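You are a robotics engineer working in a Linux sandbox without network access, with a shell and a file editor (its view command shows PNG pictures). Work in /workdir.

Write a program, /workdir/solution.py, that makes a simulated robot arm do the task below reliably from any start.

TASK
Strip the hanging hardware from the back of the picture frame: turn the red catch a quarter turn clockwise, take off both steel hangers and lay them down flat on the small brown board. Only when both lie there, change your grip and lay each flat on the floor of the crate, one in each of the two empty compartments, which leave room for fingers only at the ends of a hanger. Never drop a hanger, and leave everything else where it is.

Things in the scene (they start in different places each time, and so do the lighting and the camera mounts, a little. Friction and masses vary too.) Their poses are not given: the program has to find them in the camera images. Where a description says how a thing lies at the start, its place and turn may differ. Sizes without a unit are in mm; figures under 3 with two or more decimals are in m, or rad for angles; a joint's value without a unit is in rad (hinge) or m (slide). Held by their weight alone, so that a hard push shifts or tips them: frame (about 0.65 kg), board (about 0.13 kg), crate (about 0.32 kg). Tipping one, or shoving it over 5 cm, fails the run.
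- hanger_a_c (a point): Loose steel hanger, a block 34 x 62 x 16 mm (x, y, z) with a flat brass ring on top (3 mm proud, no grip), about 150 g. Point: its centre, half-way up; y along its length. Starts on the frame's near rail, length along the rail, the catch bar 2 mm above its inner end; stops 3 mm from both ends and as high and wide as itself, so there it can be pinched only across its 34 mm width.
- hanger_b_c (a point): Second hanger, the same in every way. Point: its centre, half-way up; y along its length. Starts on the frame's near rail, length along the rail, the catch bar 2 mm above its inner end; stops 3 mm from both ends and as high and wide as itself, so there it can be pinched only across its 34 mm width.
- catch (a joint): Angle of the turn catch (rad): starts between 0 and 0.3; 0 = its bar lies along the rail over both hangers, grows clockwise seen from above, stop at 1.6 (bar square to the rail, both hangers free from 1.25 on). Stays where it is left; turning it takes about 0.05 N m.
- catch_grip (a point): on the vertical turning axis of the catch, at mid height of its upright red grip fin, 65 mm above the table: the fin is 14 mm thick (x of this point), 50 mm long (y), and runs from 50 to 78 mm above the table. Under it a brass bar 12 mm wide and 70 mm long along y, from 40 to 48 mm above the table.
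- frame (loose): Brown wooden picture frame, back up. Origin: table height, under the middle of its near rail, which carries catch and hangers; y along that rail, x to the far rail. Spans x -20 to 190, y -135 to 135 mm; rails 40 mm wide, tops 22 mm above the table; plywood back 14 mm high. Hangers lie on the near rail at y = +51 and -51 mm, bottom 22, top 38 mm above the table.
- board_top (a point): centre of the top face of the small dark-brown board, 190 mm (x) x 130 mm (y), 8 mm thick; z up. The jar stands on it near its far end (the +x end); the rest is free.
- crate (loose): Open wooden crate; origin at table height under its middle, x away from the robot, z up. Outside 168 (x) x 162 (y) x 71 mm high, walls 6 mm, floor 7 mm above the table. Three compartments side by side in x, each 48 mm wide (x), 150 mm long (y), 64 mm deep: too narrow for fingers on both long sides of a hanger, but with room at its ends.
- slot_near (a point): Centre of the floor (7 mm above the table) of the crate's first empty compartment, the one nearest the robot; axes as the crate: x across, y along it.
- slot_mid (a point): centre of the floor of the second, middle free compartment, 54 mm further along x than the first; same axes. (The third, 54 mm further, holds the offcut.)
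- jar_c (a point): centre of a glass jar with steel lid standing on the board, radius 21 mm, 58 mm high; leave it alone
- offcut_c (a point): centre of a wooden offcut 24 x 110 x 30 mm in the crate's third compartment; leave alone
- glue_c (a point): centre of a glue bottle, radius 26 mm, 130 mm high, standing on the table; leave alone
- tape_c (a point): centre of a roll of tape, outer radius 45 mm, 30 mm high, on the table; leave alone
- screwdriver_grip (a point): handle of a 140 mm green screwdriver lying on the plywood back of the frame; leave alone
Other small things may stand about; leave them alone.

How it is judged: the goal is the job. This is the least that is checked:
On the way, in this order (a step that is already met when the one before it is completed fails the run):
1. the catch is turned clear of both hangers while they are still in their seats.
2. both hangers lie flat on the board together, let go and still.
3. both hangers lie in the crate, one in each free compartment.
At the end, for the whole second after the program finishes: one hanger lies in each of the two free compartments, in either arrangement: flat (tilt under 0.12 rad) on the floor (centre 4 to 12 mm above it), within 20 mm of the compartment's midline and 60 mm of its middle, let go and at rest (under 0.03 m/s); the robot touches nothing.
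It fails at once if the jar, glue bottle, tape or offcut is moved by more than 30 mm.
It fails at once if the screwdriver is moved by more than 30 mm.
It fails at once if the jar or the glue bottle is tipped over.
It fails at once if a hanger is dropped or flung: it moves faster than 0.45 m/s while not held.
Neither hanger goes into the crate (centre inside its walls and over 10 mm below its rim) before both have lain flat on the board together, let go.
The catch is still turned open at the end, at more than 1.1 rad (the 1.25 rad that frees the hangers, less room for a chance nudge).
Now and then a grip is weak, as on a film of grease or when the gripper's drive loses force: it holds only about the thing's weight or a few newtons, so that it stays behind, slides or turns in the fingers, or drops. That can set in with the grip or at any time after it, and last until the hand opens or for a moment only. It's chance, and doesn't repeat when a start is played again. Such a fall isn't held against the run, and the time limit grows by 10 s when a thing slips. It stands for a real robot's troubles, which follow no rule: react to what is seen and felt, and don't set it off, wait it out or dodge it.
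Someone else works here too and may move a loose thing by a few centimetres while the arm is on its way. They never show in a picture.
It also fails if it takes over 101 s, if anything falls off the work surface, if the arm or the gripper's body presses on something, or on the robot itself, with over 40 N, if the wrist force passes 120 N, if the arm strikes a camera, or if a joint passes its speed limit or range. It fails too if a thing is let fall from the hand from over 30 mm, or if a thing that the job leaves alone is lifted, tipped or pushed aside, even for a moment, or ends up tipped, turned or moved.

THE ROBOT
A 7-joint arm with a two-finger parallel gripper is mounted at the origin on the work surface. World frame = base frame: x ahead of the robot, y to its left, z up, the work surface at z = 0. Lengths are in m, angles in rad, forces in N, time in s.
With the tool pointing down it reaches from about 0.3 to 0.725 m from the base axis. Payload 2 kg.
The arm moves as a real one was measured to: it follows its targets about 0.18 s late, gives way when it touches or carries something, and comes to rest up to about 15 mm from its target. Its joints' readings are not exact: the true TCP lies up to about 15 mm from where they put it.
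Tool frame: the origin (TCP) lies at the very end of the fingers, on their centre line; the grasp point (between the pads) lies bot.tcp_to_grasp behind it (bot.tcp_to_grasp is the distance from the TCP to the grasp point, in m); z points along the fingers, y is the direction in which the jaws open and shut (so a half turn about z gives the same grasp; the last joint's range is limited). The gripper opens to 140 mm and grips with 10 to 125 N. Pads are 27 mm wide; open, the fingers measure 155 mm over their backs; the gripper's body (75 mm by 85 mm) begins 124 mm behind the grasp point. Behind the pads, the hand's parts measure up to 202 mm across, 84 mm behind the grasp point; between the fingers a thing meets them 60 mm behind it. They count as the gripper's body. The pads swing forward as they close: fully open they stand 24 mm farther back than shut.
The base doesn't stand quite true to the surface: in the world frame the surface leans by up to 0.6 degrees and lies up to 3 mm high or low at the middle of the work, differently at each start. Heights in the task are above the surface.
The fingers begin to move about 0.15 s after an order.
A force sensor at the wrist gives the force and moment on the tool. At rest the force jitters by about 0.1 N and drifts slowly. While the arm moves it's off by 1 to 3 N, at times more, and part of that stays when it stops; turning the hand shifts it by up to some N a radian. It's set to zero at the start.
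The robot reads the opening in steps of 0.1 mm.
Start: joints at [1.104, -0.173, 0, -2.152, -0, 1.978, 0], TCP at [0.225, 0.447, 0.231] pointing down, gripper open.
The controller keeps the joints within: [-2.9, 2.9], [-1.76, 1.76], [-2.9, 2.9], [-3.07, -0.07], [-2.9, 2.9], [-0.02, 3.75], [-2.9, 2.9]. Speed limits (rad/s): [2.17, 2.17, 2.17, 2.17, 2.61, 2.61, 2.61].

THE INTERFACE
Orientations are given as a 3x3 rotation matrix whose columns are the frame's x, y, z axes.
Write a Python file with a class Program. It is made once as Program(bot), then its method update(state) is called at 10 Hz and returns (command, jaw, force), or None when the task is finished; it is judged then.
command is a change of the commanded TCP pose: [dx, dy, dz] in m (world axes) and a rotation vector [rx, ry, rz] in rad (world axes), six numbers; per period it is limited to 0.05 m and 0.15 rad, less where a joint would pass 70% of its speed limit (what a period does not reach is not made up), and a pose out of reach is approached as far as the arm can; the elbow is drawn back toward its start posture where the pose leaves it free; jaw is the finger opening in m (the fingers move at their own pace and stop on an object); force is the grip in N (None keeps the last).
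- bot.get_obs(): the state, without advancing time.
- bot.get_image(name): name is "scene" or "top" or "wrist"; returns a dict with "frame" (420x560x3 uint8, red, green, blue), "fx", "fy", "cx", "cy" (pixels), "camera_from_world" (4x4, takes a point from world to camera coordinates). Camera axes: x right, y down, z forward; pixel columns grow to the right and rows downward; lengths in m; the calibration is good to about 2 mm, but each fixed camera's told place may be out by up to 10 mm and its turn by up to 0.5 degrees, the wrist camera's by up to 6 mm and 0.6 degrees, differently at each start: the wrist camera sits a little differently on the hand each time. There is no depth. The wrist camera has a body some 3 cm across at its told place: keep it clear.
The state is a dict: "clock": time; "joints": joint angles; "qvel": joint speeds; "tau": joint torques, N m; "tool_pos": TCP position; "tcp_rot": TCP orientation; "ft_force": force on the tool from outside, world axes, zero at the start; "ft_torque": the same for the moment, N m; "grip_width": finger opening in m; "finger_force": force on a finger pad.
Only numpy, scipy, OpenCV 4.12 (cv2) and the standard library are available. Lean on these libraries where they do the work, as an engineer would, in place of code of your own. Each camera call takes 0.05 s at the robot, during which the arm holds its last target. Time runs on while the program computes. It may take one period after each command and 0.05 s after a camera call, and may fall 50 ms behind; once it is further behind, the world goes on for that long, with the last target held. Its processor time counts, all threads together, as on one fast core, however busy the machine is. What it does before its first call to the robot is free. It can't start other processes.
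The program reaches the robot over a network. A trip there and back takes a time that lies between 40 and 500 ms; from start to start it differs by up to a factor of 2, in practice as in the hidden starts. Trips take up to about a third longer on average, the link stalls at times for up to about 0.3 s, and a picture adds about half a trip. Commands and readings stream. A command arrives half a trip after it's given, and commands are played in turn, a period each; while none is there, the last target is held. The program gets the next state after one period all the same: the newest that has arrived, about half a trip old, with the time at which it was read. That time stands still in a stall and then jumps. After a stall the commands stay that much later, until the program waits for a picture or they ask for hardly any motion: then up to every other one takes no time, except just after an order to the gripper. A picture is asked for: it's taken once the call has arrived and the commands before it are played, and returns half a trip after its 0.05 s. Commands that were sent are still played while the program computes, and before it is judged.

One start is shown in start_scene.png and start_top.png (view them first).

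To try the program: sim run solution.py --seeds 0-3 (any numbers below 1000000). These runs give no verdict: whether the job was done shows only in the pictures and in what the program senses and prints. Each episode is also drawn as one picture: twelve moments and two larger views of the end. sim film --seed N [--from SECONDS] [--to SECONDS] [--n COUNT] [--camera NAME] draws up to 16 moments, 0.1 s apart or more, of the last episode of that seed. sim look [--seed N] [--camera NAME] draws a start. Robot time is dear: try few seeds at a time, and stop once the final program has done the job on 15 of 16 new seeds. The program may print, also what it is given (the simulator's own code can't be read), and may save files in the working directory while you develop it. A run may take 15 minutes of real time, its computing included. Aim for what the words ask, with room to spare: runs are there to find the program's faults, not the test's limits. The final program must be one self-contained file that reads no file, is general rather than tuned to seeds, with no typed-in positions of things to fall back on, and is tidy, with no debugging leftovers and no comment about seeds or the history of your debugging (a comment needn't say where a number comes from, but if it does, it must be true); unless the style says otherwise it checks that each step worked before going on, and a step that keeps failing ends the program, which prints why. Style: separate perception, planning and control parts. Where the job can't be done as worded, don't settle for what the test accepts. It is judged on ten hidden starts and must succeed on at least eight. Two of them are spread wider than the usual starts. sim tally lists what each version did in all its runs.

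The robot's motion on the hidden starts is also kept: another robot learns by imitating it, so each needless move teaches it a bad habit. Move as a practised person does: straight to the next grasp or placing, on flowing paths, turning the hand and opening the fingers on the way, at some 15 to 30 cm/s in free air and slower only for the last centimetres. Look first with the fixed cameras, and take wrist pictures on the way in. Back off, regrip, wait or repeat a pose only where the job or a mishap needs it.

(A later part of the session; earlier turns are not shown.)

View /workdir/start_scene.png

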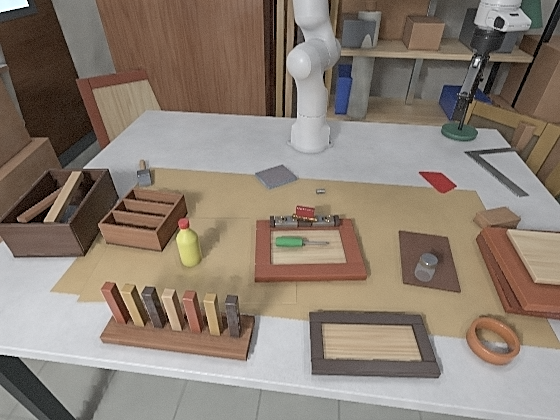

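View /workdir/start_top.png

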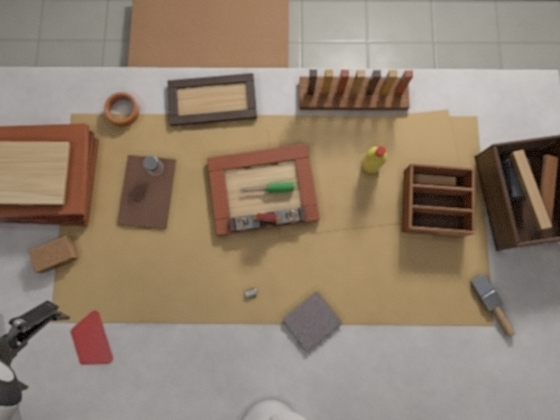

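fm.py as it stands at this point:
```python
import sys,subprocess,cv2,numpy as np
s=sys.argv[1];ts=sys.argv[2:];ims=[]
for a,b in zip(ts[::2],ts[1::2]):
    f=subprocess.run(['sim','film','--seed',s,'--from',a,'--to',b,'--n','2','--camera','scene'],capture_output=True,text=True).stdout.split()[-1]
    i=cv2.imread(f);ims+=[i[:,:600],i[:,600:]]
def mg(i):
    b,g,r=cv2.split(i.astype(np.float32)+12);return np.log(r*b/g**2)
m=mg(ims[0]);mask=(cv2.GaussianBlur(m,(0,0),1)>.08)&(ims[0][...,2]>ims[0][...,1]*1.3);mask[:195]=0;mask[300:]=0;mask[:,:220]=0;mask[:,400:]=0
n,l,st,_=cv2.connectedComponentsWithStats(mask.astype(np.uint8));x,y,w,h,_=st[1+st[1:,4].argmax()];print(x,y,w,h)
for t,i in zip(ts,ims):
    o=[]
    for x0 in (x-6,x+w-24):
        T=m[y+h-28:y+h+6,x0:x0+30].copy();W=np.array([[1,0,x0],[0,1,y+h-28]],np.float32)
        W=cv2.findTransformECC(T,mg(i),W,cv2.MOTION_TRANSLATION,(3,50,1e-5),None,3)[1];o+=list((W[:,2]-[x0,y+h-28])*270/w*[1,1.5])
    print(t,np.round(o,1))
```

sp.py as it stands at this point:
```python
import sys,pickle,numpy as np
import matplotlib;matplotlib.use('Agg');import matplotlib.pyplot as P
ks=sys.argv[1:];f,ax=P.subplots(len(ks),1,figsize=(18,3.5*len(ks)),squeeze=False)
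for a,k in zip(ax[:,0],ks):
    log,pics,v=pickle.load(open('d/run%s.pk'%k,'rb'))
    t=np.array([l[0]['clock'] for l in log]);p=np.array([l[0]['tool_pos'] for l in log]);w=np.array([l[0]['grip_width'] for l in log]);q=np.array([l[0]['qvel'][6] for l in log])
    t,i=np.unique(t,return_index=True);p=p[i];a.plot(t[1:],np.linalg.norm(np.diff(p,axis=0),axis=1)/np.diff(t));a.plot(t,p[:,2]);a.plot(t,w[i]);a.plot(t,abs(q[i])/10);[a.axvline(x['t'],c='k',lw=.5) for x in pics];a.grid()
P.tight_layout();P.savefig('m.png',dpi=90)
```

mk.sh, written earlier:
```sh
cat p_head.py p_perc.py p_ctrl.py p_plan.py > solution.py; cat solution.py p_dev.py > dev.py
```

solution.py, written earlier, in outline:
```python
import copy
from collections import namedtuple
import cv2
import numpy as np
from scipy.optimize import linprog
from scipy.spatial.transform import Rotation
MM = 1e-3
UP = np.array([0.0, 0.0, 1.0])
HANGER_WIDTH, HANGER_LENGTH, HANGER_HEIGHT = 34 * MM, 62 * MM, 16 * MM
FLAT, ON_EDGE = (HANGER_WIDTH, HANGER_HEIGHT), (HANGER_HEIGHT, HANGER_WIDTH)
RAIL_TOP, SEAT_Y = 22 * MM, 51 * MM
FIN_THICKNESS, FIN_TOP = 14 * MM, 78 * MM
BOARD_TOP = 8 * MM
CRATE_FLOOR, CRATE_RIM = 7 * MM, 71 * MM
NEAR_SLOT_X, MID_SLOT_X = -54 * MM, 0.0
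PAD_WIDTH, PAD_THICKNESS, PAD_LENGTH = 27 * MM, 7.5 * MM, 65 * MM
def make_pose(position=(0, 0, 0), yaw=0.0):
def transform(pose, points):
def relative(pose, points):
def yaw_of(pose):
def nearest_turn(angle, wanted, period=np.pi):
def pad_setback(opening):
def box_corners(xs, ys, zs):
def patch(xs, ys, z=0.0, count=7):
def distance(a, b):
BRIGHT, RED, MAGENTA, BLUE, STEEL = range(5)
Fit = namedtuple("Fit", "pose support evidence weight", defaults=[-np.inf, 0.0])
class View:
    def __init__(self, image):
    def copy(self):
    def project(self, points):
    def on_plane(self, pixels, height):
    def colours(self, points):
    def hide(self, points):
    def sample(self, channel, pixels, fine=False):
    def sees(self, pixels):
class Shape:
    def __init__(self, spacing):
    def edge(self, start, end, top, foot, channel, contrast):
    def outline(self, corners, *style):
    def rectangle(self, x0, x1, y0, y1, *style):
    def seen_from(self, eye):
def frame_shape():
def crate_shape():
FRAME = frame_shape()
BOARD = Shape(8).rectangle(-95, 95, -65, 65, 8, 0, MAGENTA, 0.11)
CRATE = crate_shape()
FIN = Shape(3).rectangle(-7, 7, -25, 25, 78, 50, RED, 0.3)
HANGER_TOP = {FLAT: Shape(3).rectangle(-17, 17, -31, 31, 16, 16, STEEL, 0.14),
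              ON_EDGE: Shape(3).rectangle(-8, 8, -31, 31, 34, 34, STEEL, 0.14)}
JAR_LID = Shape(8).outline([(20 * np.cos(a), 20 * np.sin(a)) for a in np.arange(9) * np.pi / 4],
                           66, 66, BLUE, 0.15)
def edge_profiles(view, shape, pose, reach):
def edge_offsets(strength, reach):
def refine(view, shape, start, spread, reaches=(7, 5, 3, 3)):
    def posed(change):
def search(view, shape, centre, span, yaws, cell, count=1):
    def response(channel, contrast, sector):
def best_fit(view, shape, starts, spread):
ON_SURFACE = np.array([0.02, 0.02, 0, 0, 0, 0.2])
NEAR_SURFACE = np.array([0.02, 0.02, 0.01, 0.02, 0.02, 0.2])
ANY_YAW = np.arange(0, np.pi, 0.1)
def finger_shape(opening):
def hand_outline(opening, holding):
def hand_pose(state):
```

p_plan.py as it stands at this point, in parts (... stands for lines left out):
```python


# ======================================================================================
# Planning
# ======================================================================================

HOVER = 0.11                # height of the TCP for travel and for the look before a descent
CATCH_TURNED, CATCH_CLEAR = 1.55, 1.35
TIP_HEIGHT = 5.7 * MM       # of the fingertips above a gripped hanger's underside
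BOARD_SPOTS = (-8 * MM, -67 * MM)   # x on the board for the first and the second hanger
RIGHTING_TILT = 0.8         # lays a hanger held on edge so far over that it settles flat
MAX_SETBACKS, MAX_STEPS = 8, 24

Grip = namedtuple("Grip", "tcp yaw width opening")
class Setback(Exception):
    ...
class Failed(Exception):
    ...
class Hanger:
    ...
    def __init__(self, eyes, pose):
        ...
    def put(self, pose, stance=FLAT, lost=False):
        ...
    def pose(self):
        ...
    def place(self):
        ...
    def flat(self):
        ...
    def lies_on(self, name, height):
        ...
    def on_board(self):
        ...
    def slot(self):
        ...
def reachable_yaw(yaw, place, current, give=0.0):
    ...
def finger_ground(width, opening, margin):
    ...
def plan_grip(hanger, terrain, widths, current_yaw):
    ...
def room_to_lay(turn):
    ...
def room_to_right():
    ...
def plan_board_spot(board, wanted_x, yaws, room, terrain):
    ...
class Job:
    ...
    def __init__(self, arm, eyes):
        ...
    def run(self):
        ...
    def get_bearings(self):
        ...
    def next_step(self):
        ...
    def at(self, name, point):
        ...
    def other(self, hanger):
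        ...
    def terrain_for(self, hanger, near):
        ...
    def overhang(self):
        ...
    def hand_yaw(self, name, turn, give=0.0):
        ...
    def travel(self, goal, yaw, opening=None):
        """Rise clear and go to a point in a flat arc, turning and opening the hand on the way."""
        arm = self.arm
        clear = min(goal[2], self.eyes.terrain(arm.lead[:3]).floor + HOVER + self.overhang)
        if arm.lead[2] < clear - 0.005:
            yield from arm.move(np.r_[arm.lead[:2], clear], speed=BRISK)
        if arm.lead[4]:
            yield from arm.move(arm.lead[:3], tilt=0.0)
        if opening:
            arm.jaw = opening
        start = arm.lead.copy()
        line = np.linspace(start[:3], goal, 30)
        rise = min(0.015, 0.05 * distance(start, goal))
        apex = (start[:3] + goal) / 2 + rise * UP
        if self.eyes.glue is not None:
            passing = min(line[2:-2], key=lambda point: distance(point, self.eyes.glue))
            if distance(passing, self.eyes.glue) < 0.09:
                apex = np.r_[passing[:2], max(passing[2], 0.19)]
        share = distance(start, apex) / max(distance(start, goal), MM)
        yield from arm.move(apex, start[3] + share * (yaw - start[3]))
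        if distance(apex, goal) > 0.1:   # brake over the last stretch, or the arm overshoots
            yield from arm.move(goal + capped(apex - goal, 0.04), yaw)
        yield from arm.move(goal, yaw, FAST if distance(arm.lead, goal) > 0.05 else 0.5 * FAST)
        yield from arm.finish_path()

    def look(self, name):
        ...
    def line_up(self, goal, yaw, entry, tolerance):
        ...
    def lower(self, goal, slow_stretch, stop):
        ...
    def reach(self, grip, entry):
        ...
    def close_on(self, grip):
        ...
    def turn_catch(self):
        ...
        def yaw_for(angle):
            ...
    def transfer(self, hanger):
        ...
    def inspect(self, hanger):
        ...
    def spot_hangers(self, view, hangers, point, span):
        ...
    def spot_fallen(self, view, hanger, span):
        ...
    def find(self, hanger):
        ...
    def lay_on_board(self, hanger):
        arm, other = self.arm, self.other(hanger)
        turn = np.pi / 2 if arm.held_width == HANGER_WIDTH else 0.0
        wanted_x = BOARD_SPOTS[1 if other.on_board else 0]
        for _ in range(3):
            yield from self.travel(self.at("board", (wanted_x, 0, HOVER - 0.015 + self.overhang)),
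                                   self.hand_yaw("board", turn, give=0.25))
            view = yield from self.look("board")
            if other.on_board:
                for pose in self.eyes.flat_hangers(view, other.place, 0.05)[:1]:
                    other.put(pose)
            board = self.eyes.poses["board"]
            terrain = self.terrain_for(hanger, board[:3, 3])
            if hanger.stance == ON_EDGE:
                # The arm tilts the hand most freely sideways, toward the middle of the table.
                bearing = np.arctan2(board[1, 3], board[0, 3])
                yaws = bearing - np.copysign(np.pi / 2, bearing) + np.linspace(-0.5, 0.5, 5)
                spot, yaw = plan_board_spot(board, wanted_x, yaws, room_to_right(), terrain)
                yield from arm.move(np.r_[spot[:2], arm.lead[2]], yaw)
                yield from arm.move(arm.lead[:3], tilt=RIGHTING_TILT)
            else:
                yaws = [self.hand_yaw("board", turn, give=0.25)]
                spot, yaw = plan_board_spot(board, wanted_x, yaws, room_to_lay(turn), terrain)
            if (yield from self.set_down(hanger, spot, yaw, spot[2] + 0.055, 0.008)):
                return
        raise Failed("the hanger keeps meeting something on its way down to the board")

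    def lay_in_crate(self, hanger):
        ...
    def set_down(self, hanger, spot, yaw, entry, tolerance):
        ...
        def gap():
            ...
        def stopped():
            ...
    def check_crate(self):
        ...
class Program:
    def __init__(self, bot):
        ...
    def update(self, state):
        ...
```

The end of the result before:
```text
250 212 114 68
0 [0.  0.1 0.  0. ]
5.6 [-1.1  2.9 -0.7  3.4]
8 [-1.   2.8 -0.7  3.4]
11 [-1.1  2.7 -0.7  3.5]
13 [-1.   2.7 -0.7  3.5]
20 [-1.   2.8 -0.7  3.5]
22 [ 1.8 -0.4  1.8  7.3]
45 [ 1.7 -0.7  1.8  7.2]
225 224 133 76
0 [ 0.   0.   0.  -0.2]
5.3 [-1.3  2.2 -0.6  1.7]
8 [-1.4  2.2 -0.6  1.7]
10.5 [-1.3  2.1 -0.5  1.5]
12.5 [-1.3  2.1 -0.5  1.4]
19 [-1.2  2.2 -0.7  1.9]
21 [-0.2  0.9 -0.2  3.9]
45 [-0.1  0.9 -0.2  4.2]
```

```bash
cd /workdir && cat > tr.py <<'E'
import sys,pickle;from solution import *
np.set_printoptions(precision=1,suppress=True,linewidth=220,formatter={'float':lambda x:'%6.1f'%x})
log,pics,views=pickle.load(open('d/run%s.pk'%sys.argv[1],'rb'))
t0,t1=map(float,sys.argv[2:4]);fr=[v[4] for v in views if v[1]=='frame' and pics[v[0]]['t']<t0][-1]
for st,t,tg,sp,sr,jaw,trim,tc in log:
    if t0<=st['clock']<=t1:print('%.2f'%st['clock'],relative(fr,st['tool_pos'])*1e3,'F',st['ft_force'],'T',st['ft_torque']*100,'%.1f %.0f'%(st['grip_width']*1e3,st['finger_force']))
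E
python3 tr.py 28 20.6 22.5; python3 tr.py 29 19.2 21;python3 fm.py 17 20 20.7 20.9 21.1 21.4 21.7 21.9 22.3; python3 fm.py 17 0 4.9 5.2 5.3 5.4 5.5
```

```text
20.62 [  -0.8  -52.6   25.7] F [  -0.0    0.2    0.2] T [  -3.3   -1.4    0.2] 56.0 0
20.73 [  -0.6  -52.6   25.8] F [  -0.1    0.2   -0.0] T [  -4.9   -2.7    0.0] 56.0 0
20.82 [  -0.3  -52.5   25.9] F [   2.1   -0.5    1.3] T [ -16.2  -42.3    2.7] 35.8 0
20.92 [   0.5  -52.2   26.6] F [  -0.2    0.1   -1.8] T [  -2.2    0.6   -0.6] 32.0 35
21.01 [   0.4  -52.1   26.3] F [  -0.2   -0.3   -0.3] T [ -15.8    3.5    1.1] 32.0 35
21.12 [   0.4  -52.1   26.2] F [  -0.3    0.1    0.8] T [  -4.0    4.4    1.6] 32.0 36
21.22 [   0.4  -52.0   26.3] F [  -0.0   -0.3   -0.6] T [ -16.0   -1.8    0.9] 32.0 35
21.32 [   0.1  -51.5   26.7] F [  -0.2   -0.4   -2.2] T [  -7.1   -3.4   -0.6] 32.0 35
21.41 [  -0.4  -50.5   28.5] F [  -0.3   -0.1   -2.4] T [  -4.8   -0.3    0.2] 32.0 35
21.52 [  -0.6  -49.4   34.4] F [  -0.4    0.6   -2.9] T [  -5.0   -2.2    0.0] 32.0 35
21.62 [  -0.1  -49.5   43.8] F [   0.1    0.5   -2.9] T [  -8.2   -3.4    0.1] 32.0 35
21.72 [   0.8  -48.7   56.5] F [  -1.3   -0.2   -2.9] T [ -18.0   -4.8    0.3] 32.0 35
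21.80 [   1.0  -45.3   68.0] F [  -0.7   -0.9   -1.0] T [ -22.8  -12.7   -0.2] 32.0 35
21.91 [  -1.3  -36.0   81.4] F [  -1.2   -2.0   -2.1] T [ -99.4    4.3   -2.3] 32.0 35
22.02 [  -4.2  -20.5   92.6] F [  -0.8   -0.8   -2.3] T [ -27.6   -1.2    1.1] 32.0 35
22.12 [  -7.8    3.1  100.8] F [   0.5   -0.8   -1.0] T [ -23.6   -8.8   -0.8] 32.0 35
22.21 [ -11.7   25.7  104.3] F [   0.7   -0.5   -1.2] T [ -13.6   -6.2   -0.0] 32.0 35
22.32 [ -17.9   57.8  106.6] F [  -0.5    0.1   -1.7] T [  -8.5   -5.4   -0.3] 32.0 35
22.42 [ -24.3   89.3  107.7] F [  -0.7   -0.1   -1.7] T [   3.0  -12.9   -0.4] 32.0 35
19.23 [  -0.8  -52.2   26.3] F [   0.3   -0.1   -0.8] T [  -3.9   -0.3   -0.1] 56.0 0
19.33 [  -0.0  -52.2   26.2] F [   0.2   -0.2    0.0] T [  -4.7    1.1    1.0] 56.0 0
19.43 [   0.4  -51.9   26.3] F [   0.0   -0.5    0.2] T [  -4.5   -0.4    0.7] 52.0 0
19.52 [   0.9  -51.5   26.5] F [  -8.2    0.0   28.8] T [  14.7  294.3    9.9] 32.2 33
19.62 [   1.3  -51.2   27.5] F [   0.2   -0.6   -1.1] T [  -4.4   -1.4    1.8] 32.0 35
19.73 [   0.1  -51.1   26.8] F [  -0.1   -0.2   -0.4] T [ -12.3   10.0    1.5] 32.0 35
19.83 [   0.3  -51.1   27.0] F [  -0.1   -0.4   -1.8] T [  -4.2    0.2    1.4] 32.0 35
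19.93 [   0.5  -50.9   28.3] F [  -0.1   -0.4   -1.7] T [  -5.6    0.8   -0.0] 32.0 35
20.03 [   0.8  -50.7   31.9] F [  -0.2   -0.1   -2.0] T [  -6.0    0.6    1.1] 32.0 35
20.13 [   1.4  -50.5   38.8] F [   0.4   -0.4   -2.0] T [  -6.7   -0.7    1.8] 32.0 35
20.23 [   2.1  -50.3   49.1] F [   0.2   -0.6   -2.1] T [ -10.4   -5.1    0.4] 32.0 35
20.32 [   1.5  -49.2   59.4] F [   1.4   -1.4   -1.9] T [ -17.8   -9.7    0.9] 32.0 35
20.43 [  -1.8  -43.1   74.3] F [   0.4   -0.6   -1.5] T [ -17.1    0.9    0.5] 32.0 35
20.53 [  -5.1  -34.4   86.1] F [  -0.0   -1.3   -1.1] T [ -23.3   -0.3    0.3] 32.0 35
20.63 [ -10.7  -20.0   94.9] F [   0.3   -1.3   -1.6] T [ -25.5   -3.6    0.8] 32.0 35
20.73 [ -19.0    0.5   99.7] F [   1.6   -0.8   -0.6] T [ -22.5  -12.5   -0.1] 32.0 35
20.82 [ -30.4   23.1  101.1] F [   1.2   -1.0   -2.0] T [ -11.7   -7.1    0.9] 32.0 35
20.92 [ -43.6   47.1  101.8] F [  -1.0   -0.1   -0.6] T [  -4.2   -4.6    0.3] 32.0 35
250 213 114 68
20 [ 0.   0.1  0.  -0. ]
20.7 [-0.1  0.1  0.   0.1]
20.9 [-0.   0.1  0.   0.1]
21.1 [-0.   0.1  0.   0.1]
21.4 [-0.1 -0.   0.  -0. ]
21.7 [-0.  -0.1  0.   0. ]
21.9 [ 1.4 -2.   1.5  2.3]
22.3 [ 2.8 -3.3  2.5  3.8]
250 212 114 68
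0 [0.  0.1 0.  0. ]
4.9 [ 0.1  0.3 -0.   0.2]
5.2 [0.  0.3 0.  0.2]
5.3 [-0.4  1.  -0.3  0.8]
5.4 [-1.1  3.  -0.7  3.4]
5.5 [-1.   2.9 -0.7  3.5]
```

```bash
cd /workdir && cat > cl.py <<'E'
import pickle,sys,numpy as np,solution as S
from solution import *
np.set_printoptions(precision=1,suppress=True)
for k in sys.argv[1:]:
    log,pics,views=pickle.load(open('d/run%s.pk'%k,'rb'))
    class B:
        i=0
        def get_image(s,n): return pics[s.i]
    b=B();e=S.Perception(b);e.survey();b.i=1;e.calibrate(log[0][0]);e.catch=1.55
    first={}
    for v in views: first.setdefault(v[1],v[4])
    e.poses.update(first)
    ev=[];prev=None
    for st,*_ in log:
        for v in views:
            if pics[v[0]]['t']<=st['clock']:e.poses[v[1]]=v[4]
        h=hand_pose(st);w=st['grip_width'];held=st['finger_force']>3
        if prev is not None and st['clock']>7 and st['clock']>prev['clock']:
            hp=hand_pose(prev)
            if distance(h[:3,3],hp[:3,3])>.004:
              for f in (.25,.5,.75,1):
                g=h.copy();g[:3,3]=hp[:3,3]*(1-f)+f*h[:3,3]
                pts=finger_ground(w-.004,w,0.003)+[0,0,pad_setback(w)]
                if held:L=(.096-w)/2+.003;pts=np.vstack([pts,patch((-L,L),(-w/2,w/2),pad_setback(w)-.0057,15)])
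                P=transform(g,pts);c=(P[:,2]-e.terrain(g[:3,3]).heights(P)).min()
                if c<.02:
                    n=e.nearest_thing(g[:3,3])[0]
                    if ev and st['clock']-ev[-1][0]<1: ev[-1][2]=min(ev[-1][2],c)
                    else: ev.append([st['clock'],n+'*'*held,c])
        prev=st
    o=[]
    for (a,*_),(c,*_) in zip(log,log[1:]):
        if a['finger_force']>3 and c['finger_force']<=3 and abs(a['grip_width']-.032)<.003 and a['tool_pos'][2]<.025:
            nx=[v for v in views if v[1]=='board' and pics[v[0]]['t']>a['clock']]
            if not nx: continue
            v=nx[0];vw=View(pics[v[0]]);vw.pose=v[2];e.poses['board']=v[4]
            f=e.flat_hangers(vw,np.r_[a['tool_pos'][:2],v[4][2,3]+.008],.03)
            if f:o.append('%s yaw %.1f'%(relative(hand_pose(a),f[0][:3,3])[:2]*1e3,yaw_of(hand_pose(a))))
    print(k,['%.1f %s %.0f'%(t,n,c*1e3) for t,n,c in ev],o)
E
python3 cl.py 12 13 14 15 16 17 18 20 21 22 23 24 25 26 27 28 29
```

```text
12 ['20.8 frame* -8'] ['[ 0.6 -2. ] yaw 1.5', '[-1.  -0.7] yaw 1.5']
13 ['19.8 frame* -7', '39.0 board* -4'] ['[ 1.3 -1.9] yaw 1.4', '[-0.3 -1.3] yaw 1.4']
14 ['23.5 frame* -4'] ['[ 2.1 -2.9] yaw 1.5', '[ 1.1 -1.2] yaw 1.5']
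15 ['25.5 frame* -8'] ['[ 0.  -4.7] yaw 1.8', '[-0.6 -1.5] yaw 1.8', '[ 0.3 -1.2] yaw 1.8']
16 ['22.4 frame* -9', '50.0 board* 14'] ['[-1.6  0.8] yaw -1.5']
17 ['19.2 frame* -11'] ['[ 0.6 -2.7] yaw 1.4', '[ 0.8 -0.6] yaw 1.5']
18 ['12.2 frame* 19', '20.6 frame* -8'] ['[-1.1 -2.3] yaw 1.7', '[ 1.9 -1. ] yaw 1.7']
20 ['20.8 frame* -6'] ['[4.  1.6] yaw 1.7', '[-0.1  1.4] yaw 1.7']
21 ['20.3 frame* -8'] ['[-0.1 -0.9] yaw 1.6', '[ 0.2 -1.3] yaw 1.6']
22 ['12.4 frame* 18', '20.8 frame* -7', '36.6 crate* 20'] ['[-1.1 -2.2] yaw 1.7', '[ 1.8 -1.1] yaw 1.7']
23 ['19.3 frame* -10', '36.6 frame* 17'] ['[ 1.  -2.5] yaw 1.4', '[ 0.9 -0.6] yaw 1.5', '[-2.6  0.7] yaw -1.7']
24 ['20.8 frame* -11', '37.1 crate* -11'] ['[4.4 1.4] yaw 1.6', '[-1.4  1.3] yaw 1.6']
25 ['20.5 frame* -11'] ['[-0.7 -2.4] yaw 1.8', '[ 1.3 -1.6] yaw 1.8']
26 ['12.5 frame* 17', '23.0 frame* -9'] ['[2.7 0.4] yaw 1.5', '[-2.6  0.1] yaw 1.5']
27 ['16.2 board* 3', '19.3 board 15', '24.9 frame* -15'] ['[ 2.6 -0. ] yaw 1.5', '[0.5 0.8] yaw 1.5']
28 ['12.6 frame* 17', '21.9 frame* -8'] ['[ 1.8 -2.1] yaw 1.5', '[ 2.5 -1. ] yaw 1.5']
29 ['20.5 frame* -6'] ['[ 0.9 -1.6] yaw 1.6', '[-0.1 -0.3] yaw 1.6']
```

```bash
cd /workdir && python3 - <<'E'
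s=open('p_plan.py').read()
def sub(a,b):
    global s
    assert s.count(a)==1,a
    s=s.replace(a,b)
sub('''        clear = min(goal[2], self.eyes.terrain(arm.lead[:3]).floor + HOVER + self.overhang)
        if arm.lead[2] < clear - 0.005:
''','''        terrain = self.eyes.terrain(arm.lead[:3])
        clear = min(goal[2], terrain.floor + HOVER + self.overhang)
        if arm.lead[2] < clear - 0.005:
            if distance(arm.lead, goal) > 0.1:   # the path cuts the corner over what is just ahead
                dx, dy, _ = goal - arm.lead[:3]
                ahead = transform(make_pose(arm.lead[:3], np.arctan2(dy, dx)),
                                  patch((0, 0.09), (-0.045, 0.045), count=23))
                clear = max(clear, terrain.heights(ahead).max() + CORNER_ROOM + self.overhang)
''')
sub('''CATCH_TURNED, CATCH_CLEAR =''','''CORNER_ROOM = 0.06          # how far a rise goes past the top of a thing right beside it
CATCH_TURNED, CATCH_CLEAR =''')
sub("spot[2] + 0.055, 0.008","spot[2] + 0.072, 0.008")
open('p_plan.py','w').write(s)
E
sh mk.sh; sim run dev.py --seeds 19-20 | grep -v "^ *0.0  " | grep -v "locate\|hanger "; python3 cl.py 30 31; sim tally | tail -2
cat > sp.py <<'E'
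import sys,pickle,numpy as np,cv2
o=[]
for k in sys.argv[1:]:
    log,pics,v=pickle.load(open('d/run%s.pk'%k,'rb'))
    t=np.array([l[0]['clock'] for l in log]);p=np.array([l[0]['tool_pos'] for l in log]);w=np.array([l[0]['grip_width'] for l in log]);q=np.array([l[0]['qvel'][6] for l in log])
    t,i=np.unique(t,return_index=True);p=p[i];im=np.full((400,1800,3),255,np.uint8)
    def pl(t,y,c):cv2.polylines(im,[np.c_[t*32,390-y*1000].astype(np.int32)],False,c,1,cv2.LINE_AA)
    for y in (0,.1,.2,.3):pl(np.array([0,60]),np.array([y,y]),(200,200,200))
    pl(t[1:],np.linalg.norm(np.diff(p,axis=0),axis=1)/np.diff(t),(0,0,0));pl(t,p[:,2],(255,0,0));pl(t,w[i],(0,150,0));pl(t,abs(q[i])/10,(0,0,255));o.append(im)
cv2.imwrite('m.png',np.vstack(o))
E
python3 sp.py 30 31
```

View /workdir/m.png

```text
seed 19: ran (48.04 s, 0.16 s of it while the program computed)
  peaks (forces smoothed over 0.04 s; joint_speed as a share of its limit): {'wrist_N': 8.2, 'joint_speed': 0.48}
  printed:
      5.0   gripped [-0.1 -0.5 -1.1] 12.3 catch 0.28
     10.5   gripped [ 1.6 -0.   0.4] 32.0 catch 1.54
     14.6   set True [ 1.4  0.6 -1. ] inhand [-0.3  0.  -5.5]
     18.9   gripped [ 1.2 -0.9 -0.7] 32.2 catch 1.55
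     23.4   set True [ 0.6  0.6 -2.1] inhand [ 0.7  0.  -4.4]
     27.3   gripped [1.5 0.5 0.4] 60.1 catch 1.55
     33.5   set True [ 1.4  0.1 -0.4] inhand [ 0.4  1.2 -2.7]
     39.0   gripped [0.5 0.4 0.9] 60.2 catch 1.55
     45.0   set True [ 1.2 -0.6 -1.4] inhand [ 0.8  0.6 -3.2]
     46.5 Done: both hangers lie flat in the crate.
     46.5 saved run 30
seed 20: ran (49.67 s, 0.12 s of it while the program computed)
  peaks (forces smoothed over 0.04 s; joint_speed as a share of its limit): {'wrist_N': 7.92, 'joint_speed': 0.53}
  printed:
      5.2   gripped [ 0.  -0.7 -1.8] 12.4 catch 0.06
     11.0   gripped [ 1.1 -1.3  0.1] 32.0 catch 1.51
     15.0   set True [ 1.5 -0.2  2.1] inhand [ 1.4  0.  -5.2]
     19.3   gripped [ 1.3 -0.5 -1.4] 32.0 catch 1.54
     23.8   set True [1.5 0.3 1.5] inhand [ 0.5  0.  -3.7]
     27.8   gripped [ 1.7 -2.6 -0. ] 60.1 catch 1.54
     34.4   set True [ 1.3  2.1 -0.6] inhand [-0.8  2.2 -2.3]
     40.4   gripped [ 1.1 -3.1  0.9] 60.2 catch 1.54
     46.6   set True [ 1.7  1.2 -1.8] inhand [-1.6  0.  -3.3]
     48.1 Done: both hangers lie flat in the crate.
     48.1 saved run 31
seed 19 drawn, picture: /workdir/pics/film_37_19.png
seed 20 drawn, picture: /workdir/pics/film_37_20.png
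2 run
30 [] ['[ 0.4 -2.1] yaw 1.7', '[3.4 0.6] yaw 1.7']
31 [] ['[ 2.4 -0.3] yaw 1.4', '[-0.9  0.5] yaw 1.4']
version 13, dev.py: 2 runs, on seeds 19-20; peak wrist force 8 N, highest fall 0 mm, largest shift of a thing to be left alone 2 mm
The program as it stands hasn't run.
```

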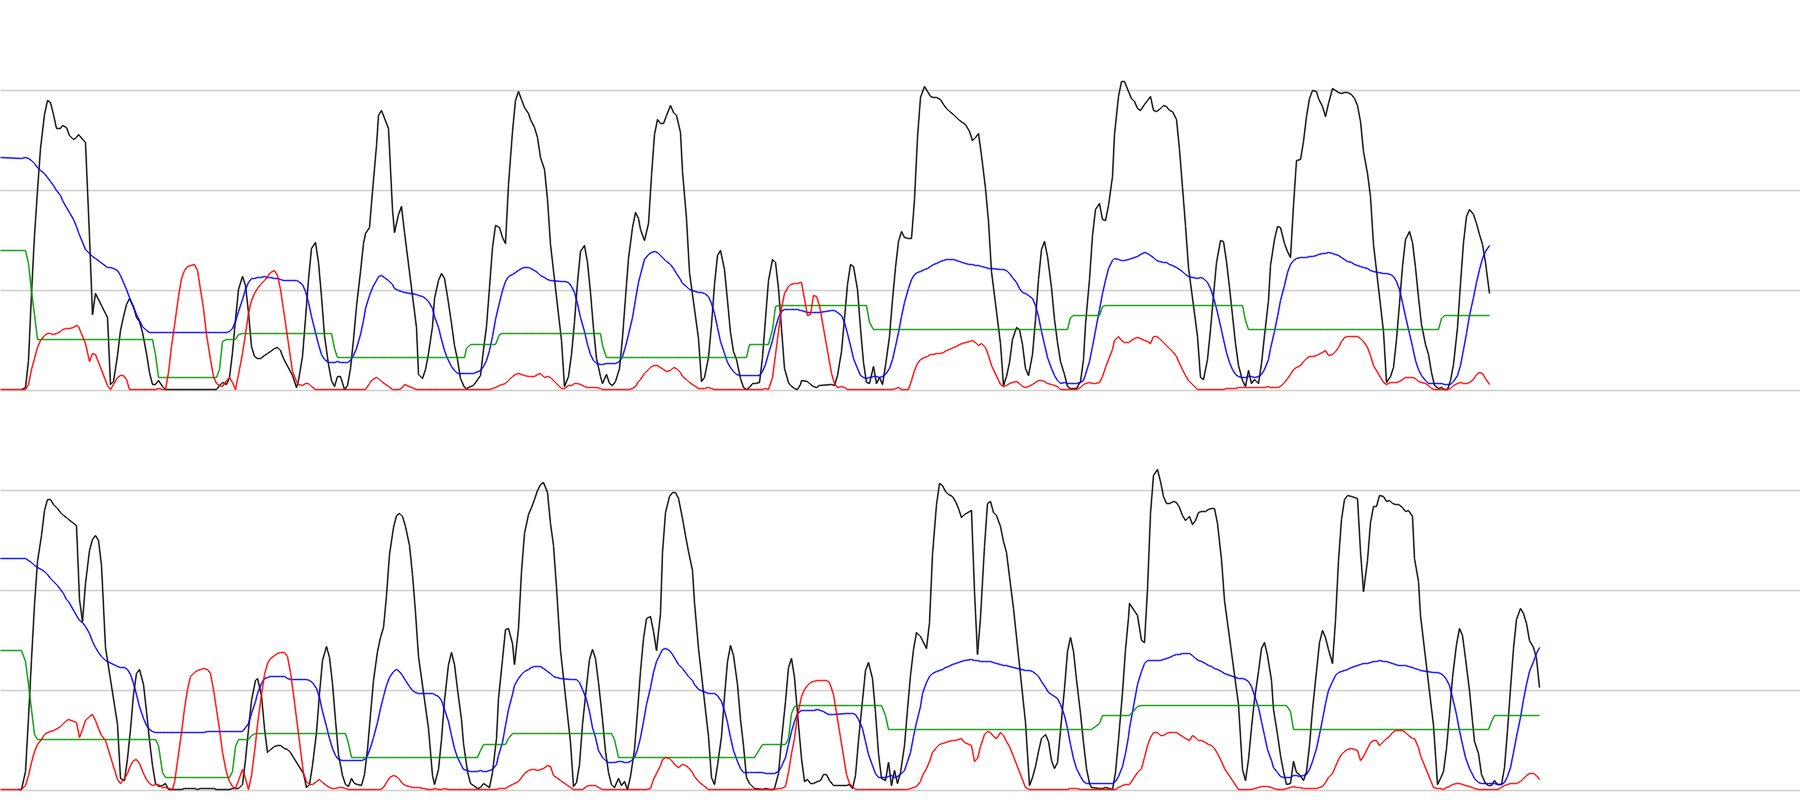

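```bash
cd /workdir && awk 'length>100{print FILENAME":"FNR": "length}' solution.py; sim run solution.py --seeds 200-207; sim tally | tail -2
cat > ends.py <<'E'
import sys,glob,os,cv2,numpy as np
o=[]
for s in range(int(sys.argv[1]),int(sys.argv[2])+1):
    f=max(glob.glob('pics/film_*_%d.png'%s),key=os.path.getmtime);i=cv2.resize(cv2.imread(f)[675:],(960,360));cv2.putText(i,str(s),(5,45),0,.9,(255,255,255),2);o.append(i)
cv2.imwrite('m.png',np.vstack([np.hstack(o[k:k+2]) for k in range(0,len(o),2)]))
E
python3 ends.py 200 207
```

View /workdir/m.png

```text
seed 200: ran (52.17 s, 0.16 s of it while the program computed)
  peaks (forces smoothed over 0.04 s; joint_speed as a share of its limit): {'wrist_N': 8.47, 'joint_speed': 0.46}
  printed:
    Poor grip: 37.5 mm, 35 N
    Done: both hangers lie flat in the crate.
seed 201: ran (49.79 s, 0.16 s of it while the program computed)
  peaks (forces smoothed over 0.04 s; joint_speed as a share of its limit): {'wrist_N': 8.45, 'joint_speed': 0.47}
  printed:
    Done: both hangers lie flat in the crate.
seed 202: ran (50.2 s, 0.15 s of it while the program computed)
  peaks (forces smoothed over 0.04 s; joint_speed as a share of its limit): {'wrist_N': 7.39, 'joint_speed': 0.46}
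  printed:
    Done: both hangers lie flat in the crate.
seed 203: ran (51.53 s, 0.17 s of it while the program computed)
  peaks (forces smoothed over 0.04 s; joint_speed as a share of its limit): {'wrist_N': 8.73, 'joint_speed': 0.46}
  printed:
    Done: both hangers lie flat in the crate.
seed 204: ran (51.03 s, 0.14 s of it while the program computed)
  peaks (forces smoothed over 0.04 s; joint_speed as a share of its limit): {'wrist_N': 7.45, 'joint_speed': 0.47}
  printed:
    Done: both hangers lie flat in the crate.
seed 205: ran (49.03 s, 0.22 s of it while the program computed)
  peaks (forces smoothed over 0.04 s; joint_speed as a share of its limit): {'wrist_N': 9.25, 'joint_speed': 0.48}
  printed:
    Done: both hangers lie flat in the crate.
seed 206: ran (50.46 s, 0.15 s of it while the program computed)
  peaks (forces smoothed over 0.04 s; joint_speed as a share of its limit): {'wrist_N': 7.89, 'joint_speed': 0.46}
  printed:
    Done: both hangers lie flat in the crate.
seed 207: ran (52.72 s, 0.15 s of it while the program computed)
  peaks (forces smoothed over 0.04 s; joint_speed as a share of its limit): {'wrist_N': 7.35, 'joint_speed': 0.47}
  printed:
    Done: both hangers lie flat in the crate.
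seed 200 drawn, picture: /workdir/pics/film_45_200.png
seed 201 drawn, picture: /workdir/pics/film_45_201.png
seed 202 drawn, picture: /workdir/pics/film_45_202.png
seed 203 drawn, picture: /workdir/pics/film_45_203.png
seed 204 drawn, picture: /workdir/pics/film_45_204.png
seed 205 drawn, picture: /workdir/pics/film_45_205.png
seed 206 drawn, picture: /workdir/pics/film_45_206.png
seed 207 drawn, picture: /workdir/pics/film_45_207.png
8 run
version 13, dev.py: 2 runs, on seeds 19-20; peak wrist force 8 N, highest fall 0 mm, largest shift of a thing to be left alone 2 mm
version 14, solution.py as it stands: 8 runs, on seeds 200-207; peak wrist force 9 N, highest fall 0 mm, largest shift of a thing to be left alone 2 mm
```

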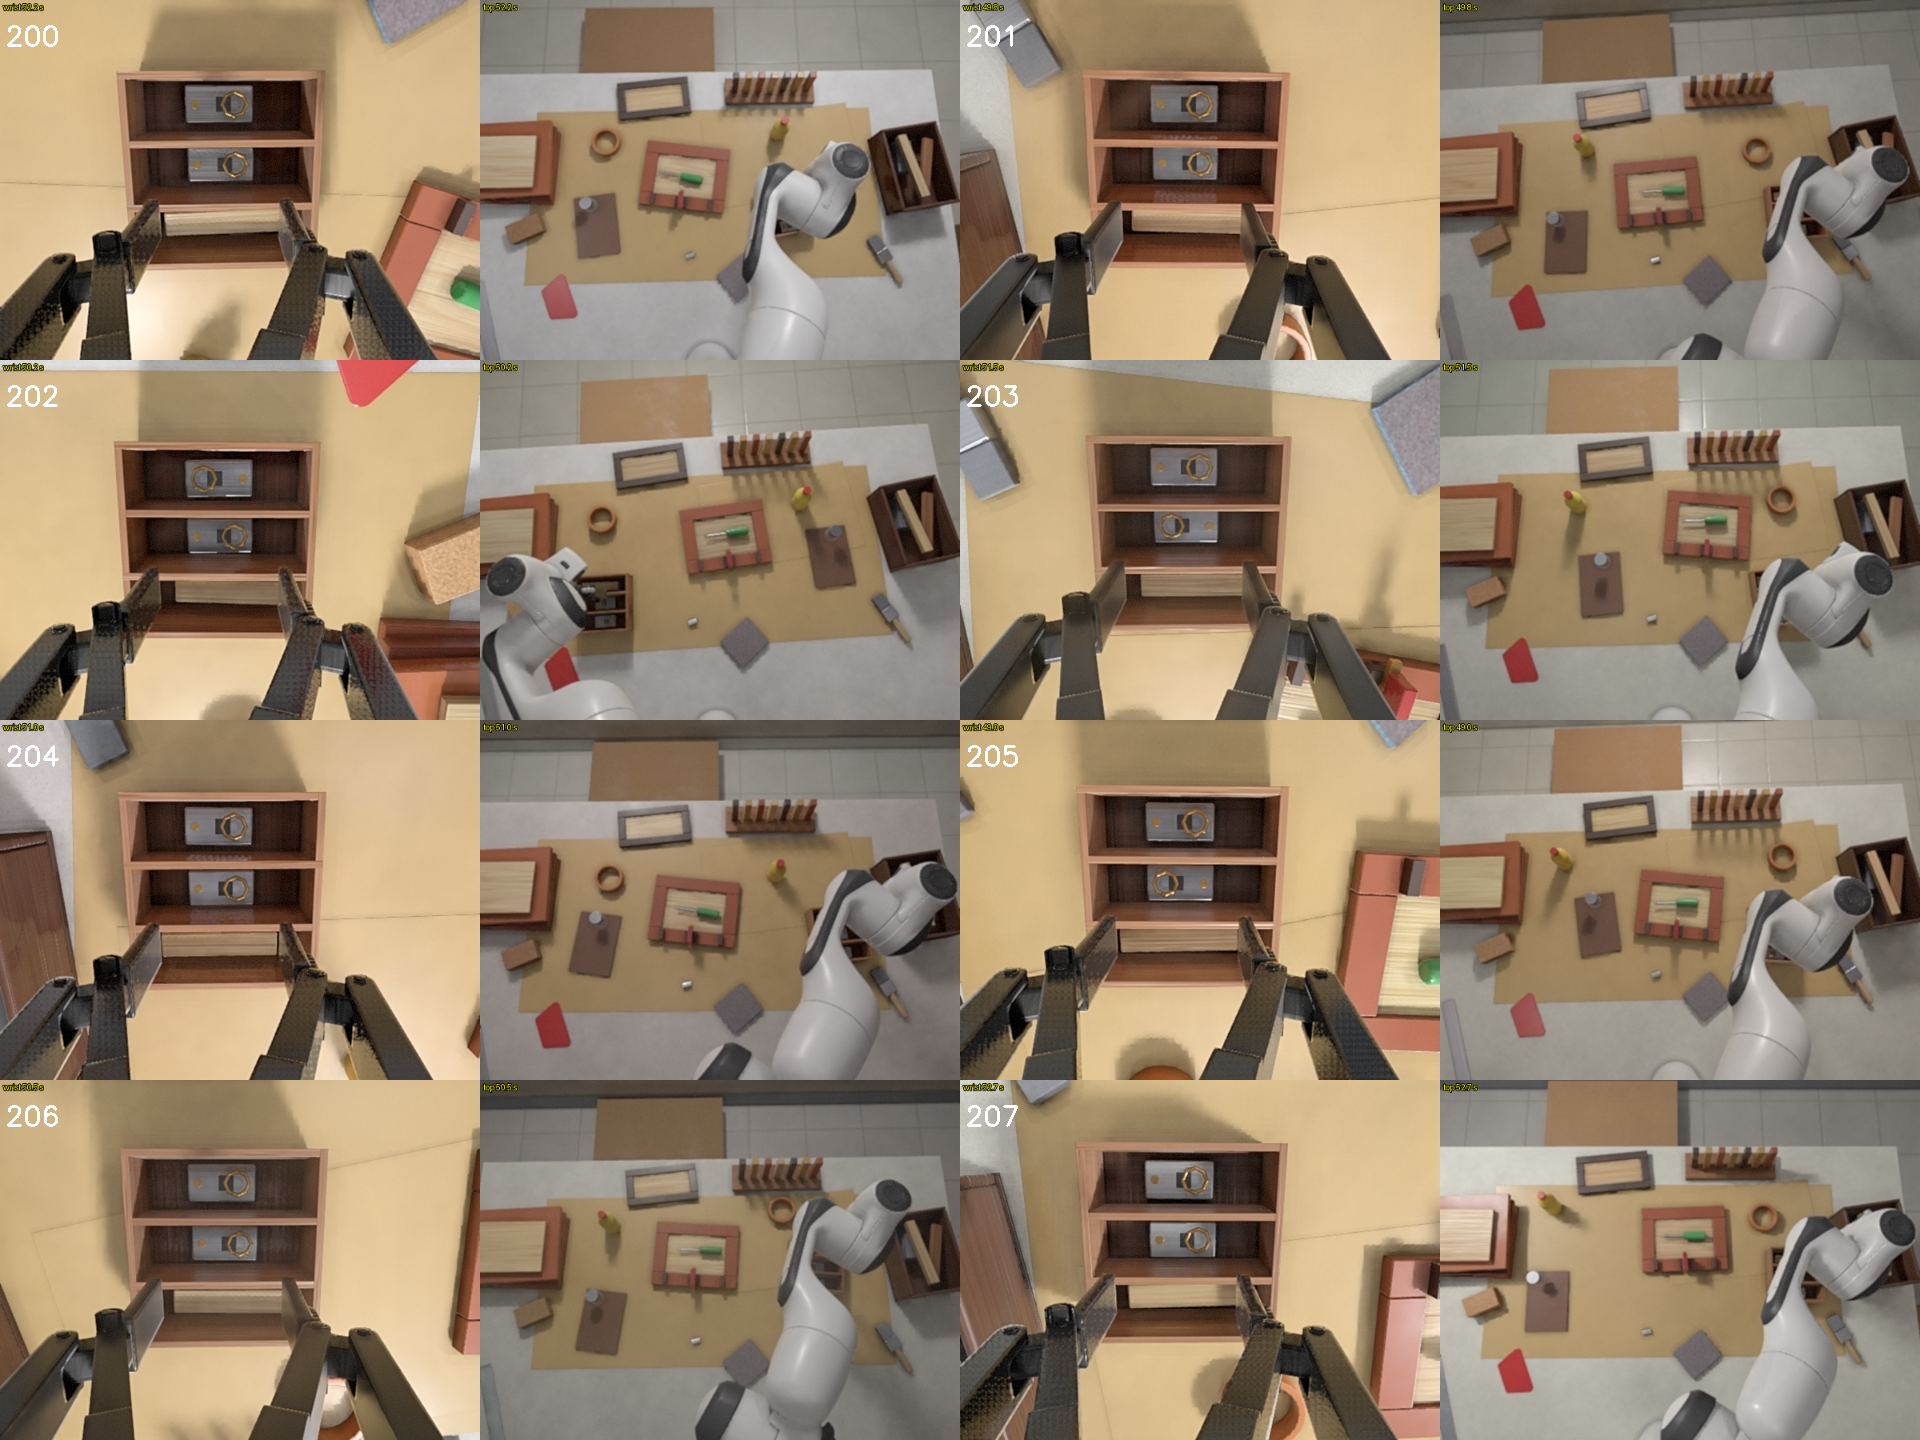

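```bash
cd /workdir && sim run solution.py --seeds 208-215 | grep -v drawn; sim tally | tail -1; python3 ends.py 208 215
```

View /workdir/m.png

```text
seed 208: ran (48.46 s, 0.15 s of it while the program computed)
  peaks (forces smoothed over 0.04 s; joint_speed as a share of its limit): {'wrist_N': 7.77, 'joint_speed': 0.47}
  printed:
    Done: both hangers lie flat in the crate.
seed 209: ran (1.95 s, 0.29 s of it while the program computed)
  peaks (forces smoothed over 0.04 s; joint_speed as a share of its limit): {'wrist_N': 0.08, 'joint_speed': 0.0}
  printed:
    Stopped: the top camera does not show the board.
seed 210: ran (51.37 s, 0.15 s of it while the program computed)
  peaks (forces smoothed over 0.04 s; joint_speed as a share of its limit): {'wrist_N': 7.21, 'joint_speed': 0.52}
  printed:
    Poor grip: 36.4 mm, 33 N
    Done: both hangers lie flat in the crate.
seed 211: ran (48.42 s, 0.14 s of it while the program computed)
  peaks (forces smoothed over 0.04 s; joint_speed as a share of its limit): {'wrist_N': 10.42, 'joint_speed': 0.47}
  printed:
    Done: both hangers lie flat in the crate.
seed 212: ran (51.68 s, 0.15 s of it while the program computed)
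  peaks (forces smoothed over 0.04 s; joint_speed as a share of its limit): {'wrist_N': 8.72, 'joint_speed': 0.46}
  printed:
    Setback: the hanger slipped from the fingers.
    Done: both hangers lie flat in the crate.
seed 213: ran (47.41 s, 0.16 s of it while the program computed)
  peaks (forces smoothed over 0.04 s; joint_speed as a share of its limit): {'wrist_N': 8.64, 'joint_speed': 0.49}
  printed:
    Done: both hangers lie flat in the crate.
seed 214: ran (46.51 s, 0.16 s of it while the program computed)
  peaks (forces smoothed over 0.04 s; joint_speed as a share of its limit): {'wrist_N': 11.91, 'joint_speed': 0.52}
  printed:
    Done: both hangers lie flat in the crate.
seed 215: ran (55.09 s, 0.14 s of it while the program computed)
  peaks (forces smoothed over 0.04 s; joint_speed as a share of its limit): {'wrist_N': 7.7, 'joint_speed': 0.52}
  printed:
    Setback: the hanger slipped from the fingers.
    Done: both hangers lie flat in the crate.
8 run
version 14, solution.py as it stands: 16 runs, on seeds 200-215; peak wrist force 12 N, highest fall 0 mm, largest shift of a thing to be left alone 3 mm
Traceback (most recent call last):
  File "/workdir/ends.py", line 4, in <module>
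    f=max(glob.glob('pics/film_*_%d.png'%s),key=os.path.getmtime);i=cv2.resize(cv2.imread(f)[675:],(960,360));cv2.putText(i,str(s),(5,45),0,.9,(255,255,255),2);o.append(i)
ValueError: max() iterable argument is empty
```

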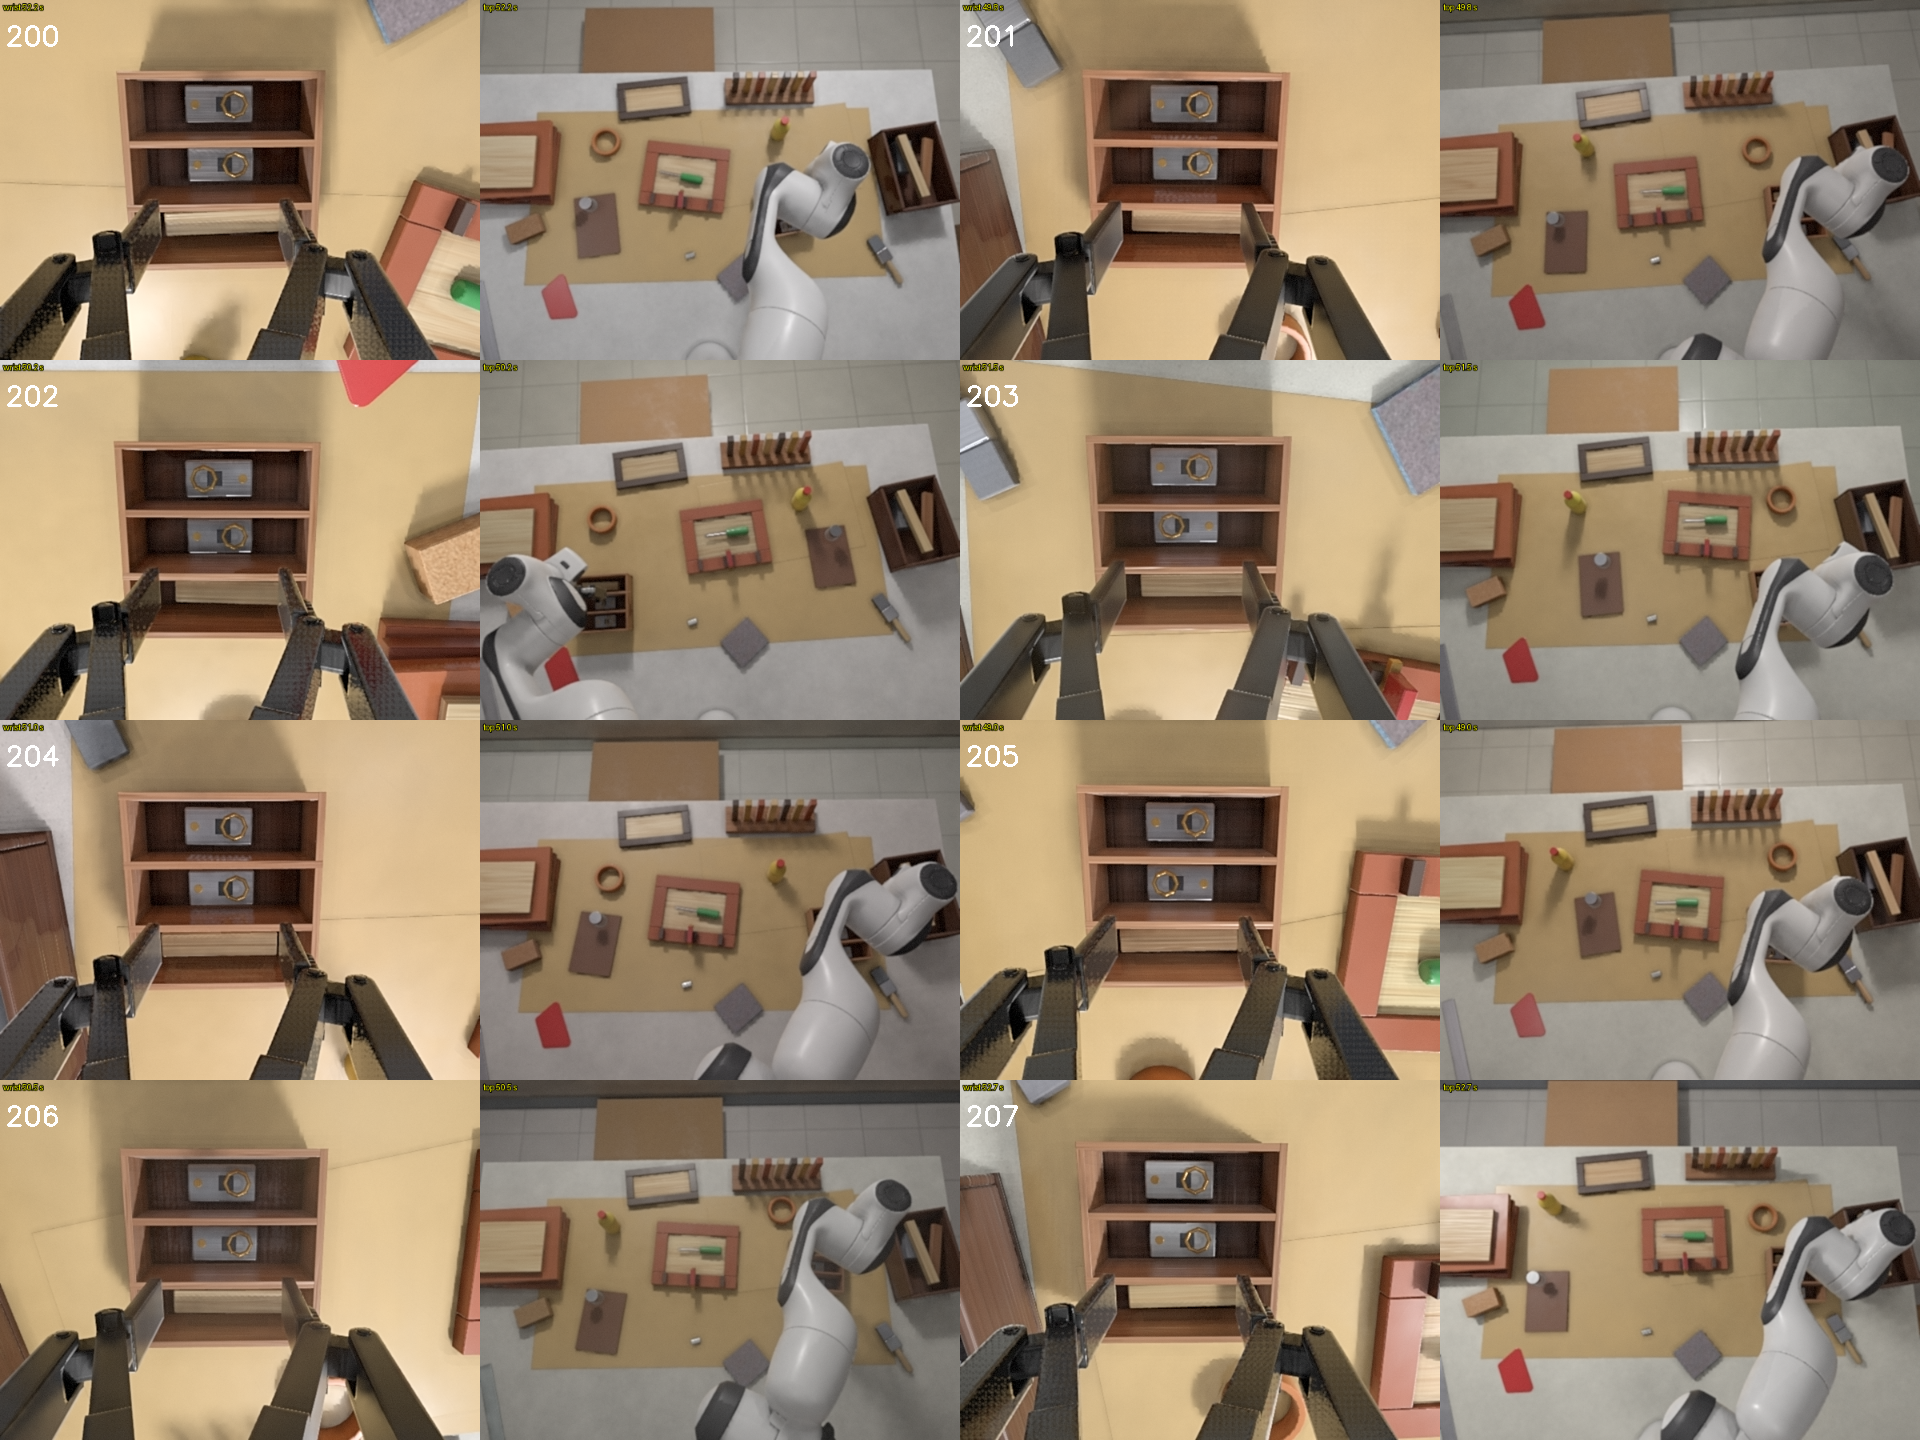

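```bash
cd /workdir && ls -t pics | head -12; cat t5.py; sim look --seed 209 --camera top; ls lk | wc -l
```

```text
film_53_215.png
film_53_214.png
film_53_213.png
film_53_212.png
film_53_211.png
film_53_210.png
film_53_208.png
film_45_207.png
film_45_206.png
film_45_205.png
film_45_204.png
film_45_203.png
import glob,pickle,time;from solution import *;from dbg import *;import solution
d=pickle.load(open('d/start1.pk','rb'))['top'];ims=[]
class B:
    def get_image(s,n): return d
for f in sorted(glob.glob('pics/look_*'),key=lambda s:int(s[10:-4])):
    d['frame']=cv2.imread(f)[...,::-1].copy();e=Perception(B());t=time.process_time();m=e.survey();t=time.process_time()-t;v=View(d)
    paper=np.median(v.colours(patch((0.3, 0.7), (-0.45, 0.45), count=25)), axis=0)
    print(f,m,'%.2f'%t,['%.2f'%(refine(v,e.SHAPES[n],p,ON_SURFACE).support*e.colour_match(v,n,p,paper)**2) for n,p in e.poses.items()],[(r[1][:2,3]*1e3).round() for r in e.riders],None if e.glue is None else (e.glue*1e3).round())
    it=[(e.SHAPES[n],p) for n,p in e.poses.items()]+[(Shape(10).rectangle(*b[0],b[0][4],RED,1),e.poses[n]@p) for n,p,b in e.riders]
    if e.glue is not None: it.append((JAR_LID,make_pose(e.glue)))
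    ims.append(cv2.resize(draw(v,it,1)[50:350],None,fx=.72,fy=.72,interpolation=cv2.INTER_AREA))
cv2.imwrite('m.png',grid(ims,5))
picture: /workdir/pics/look_119.png
30
```

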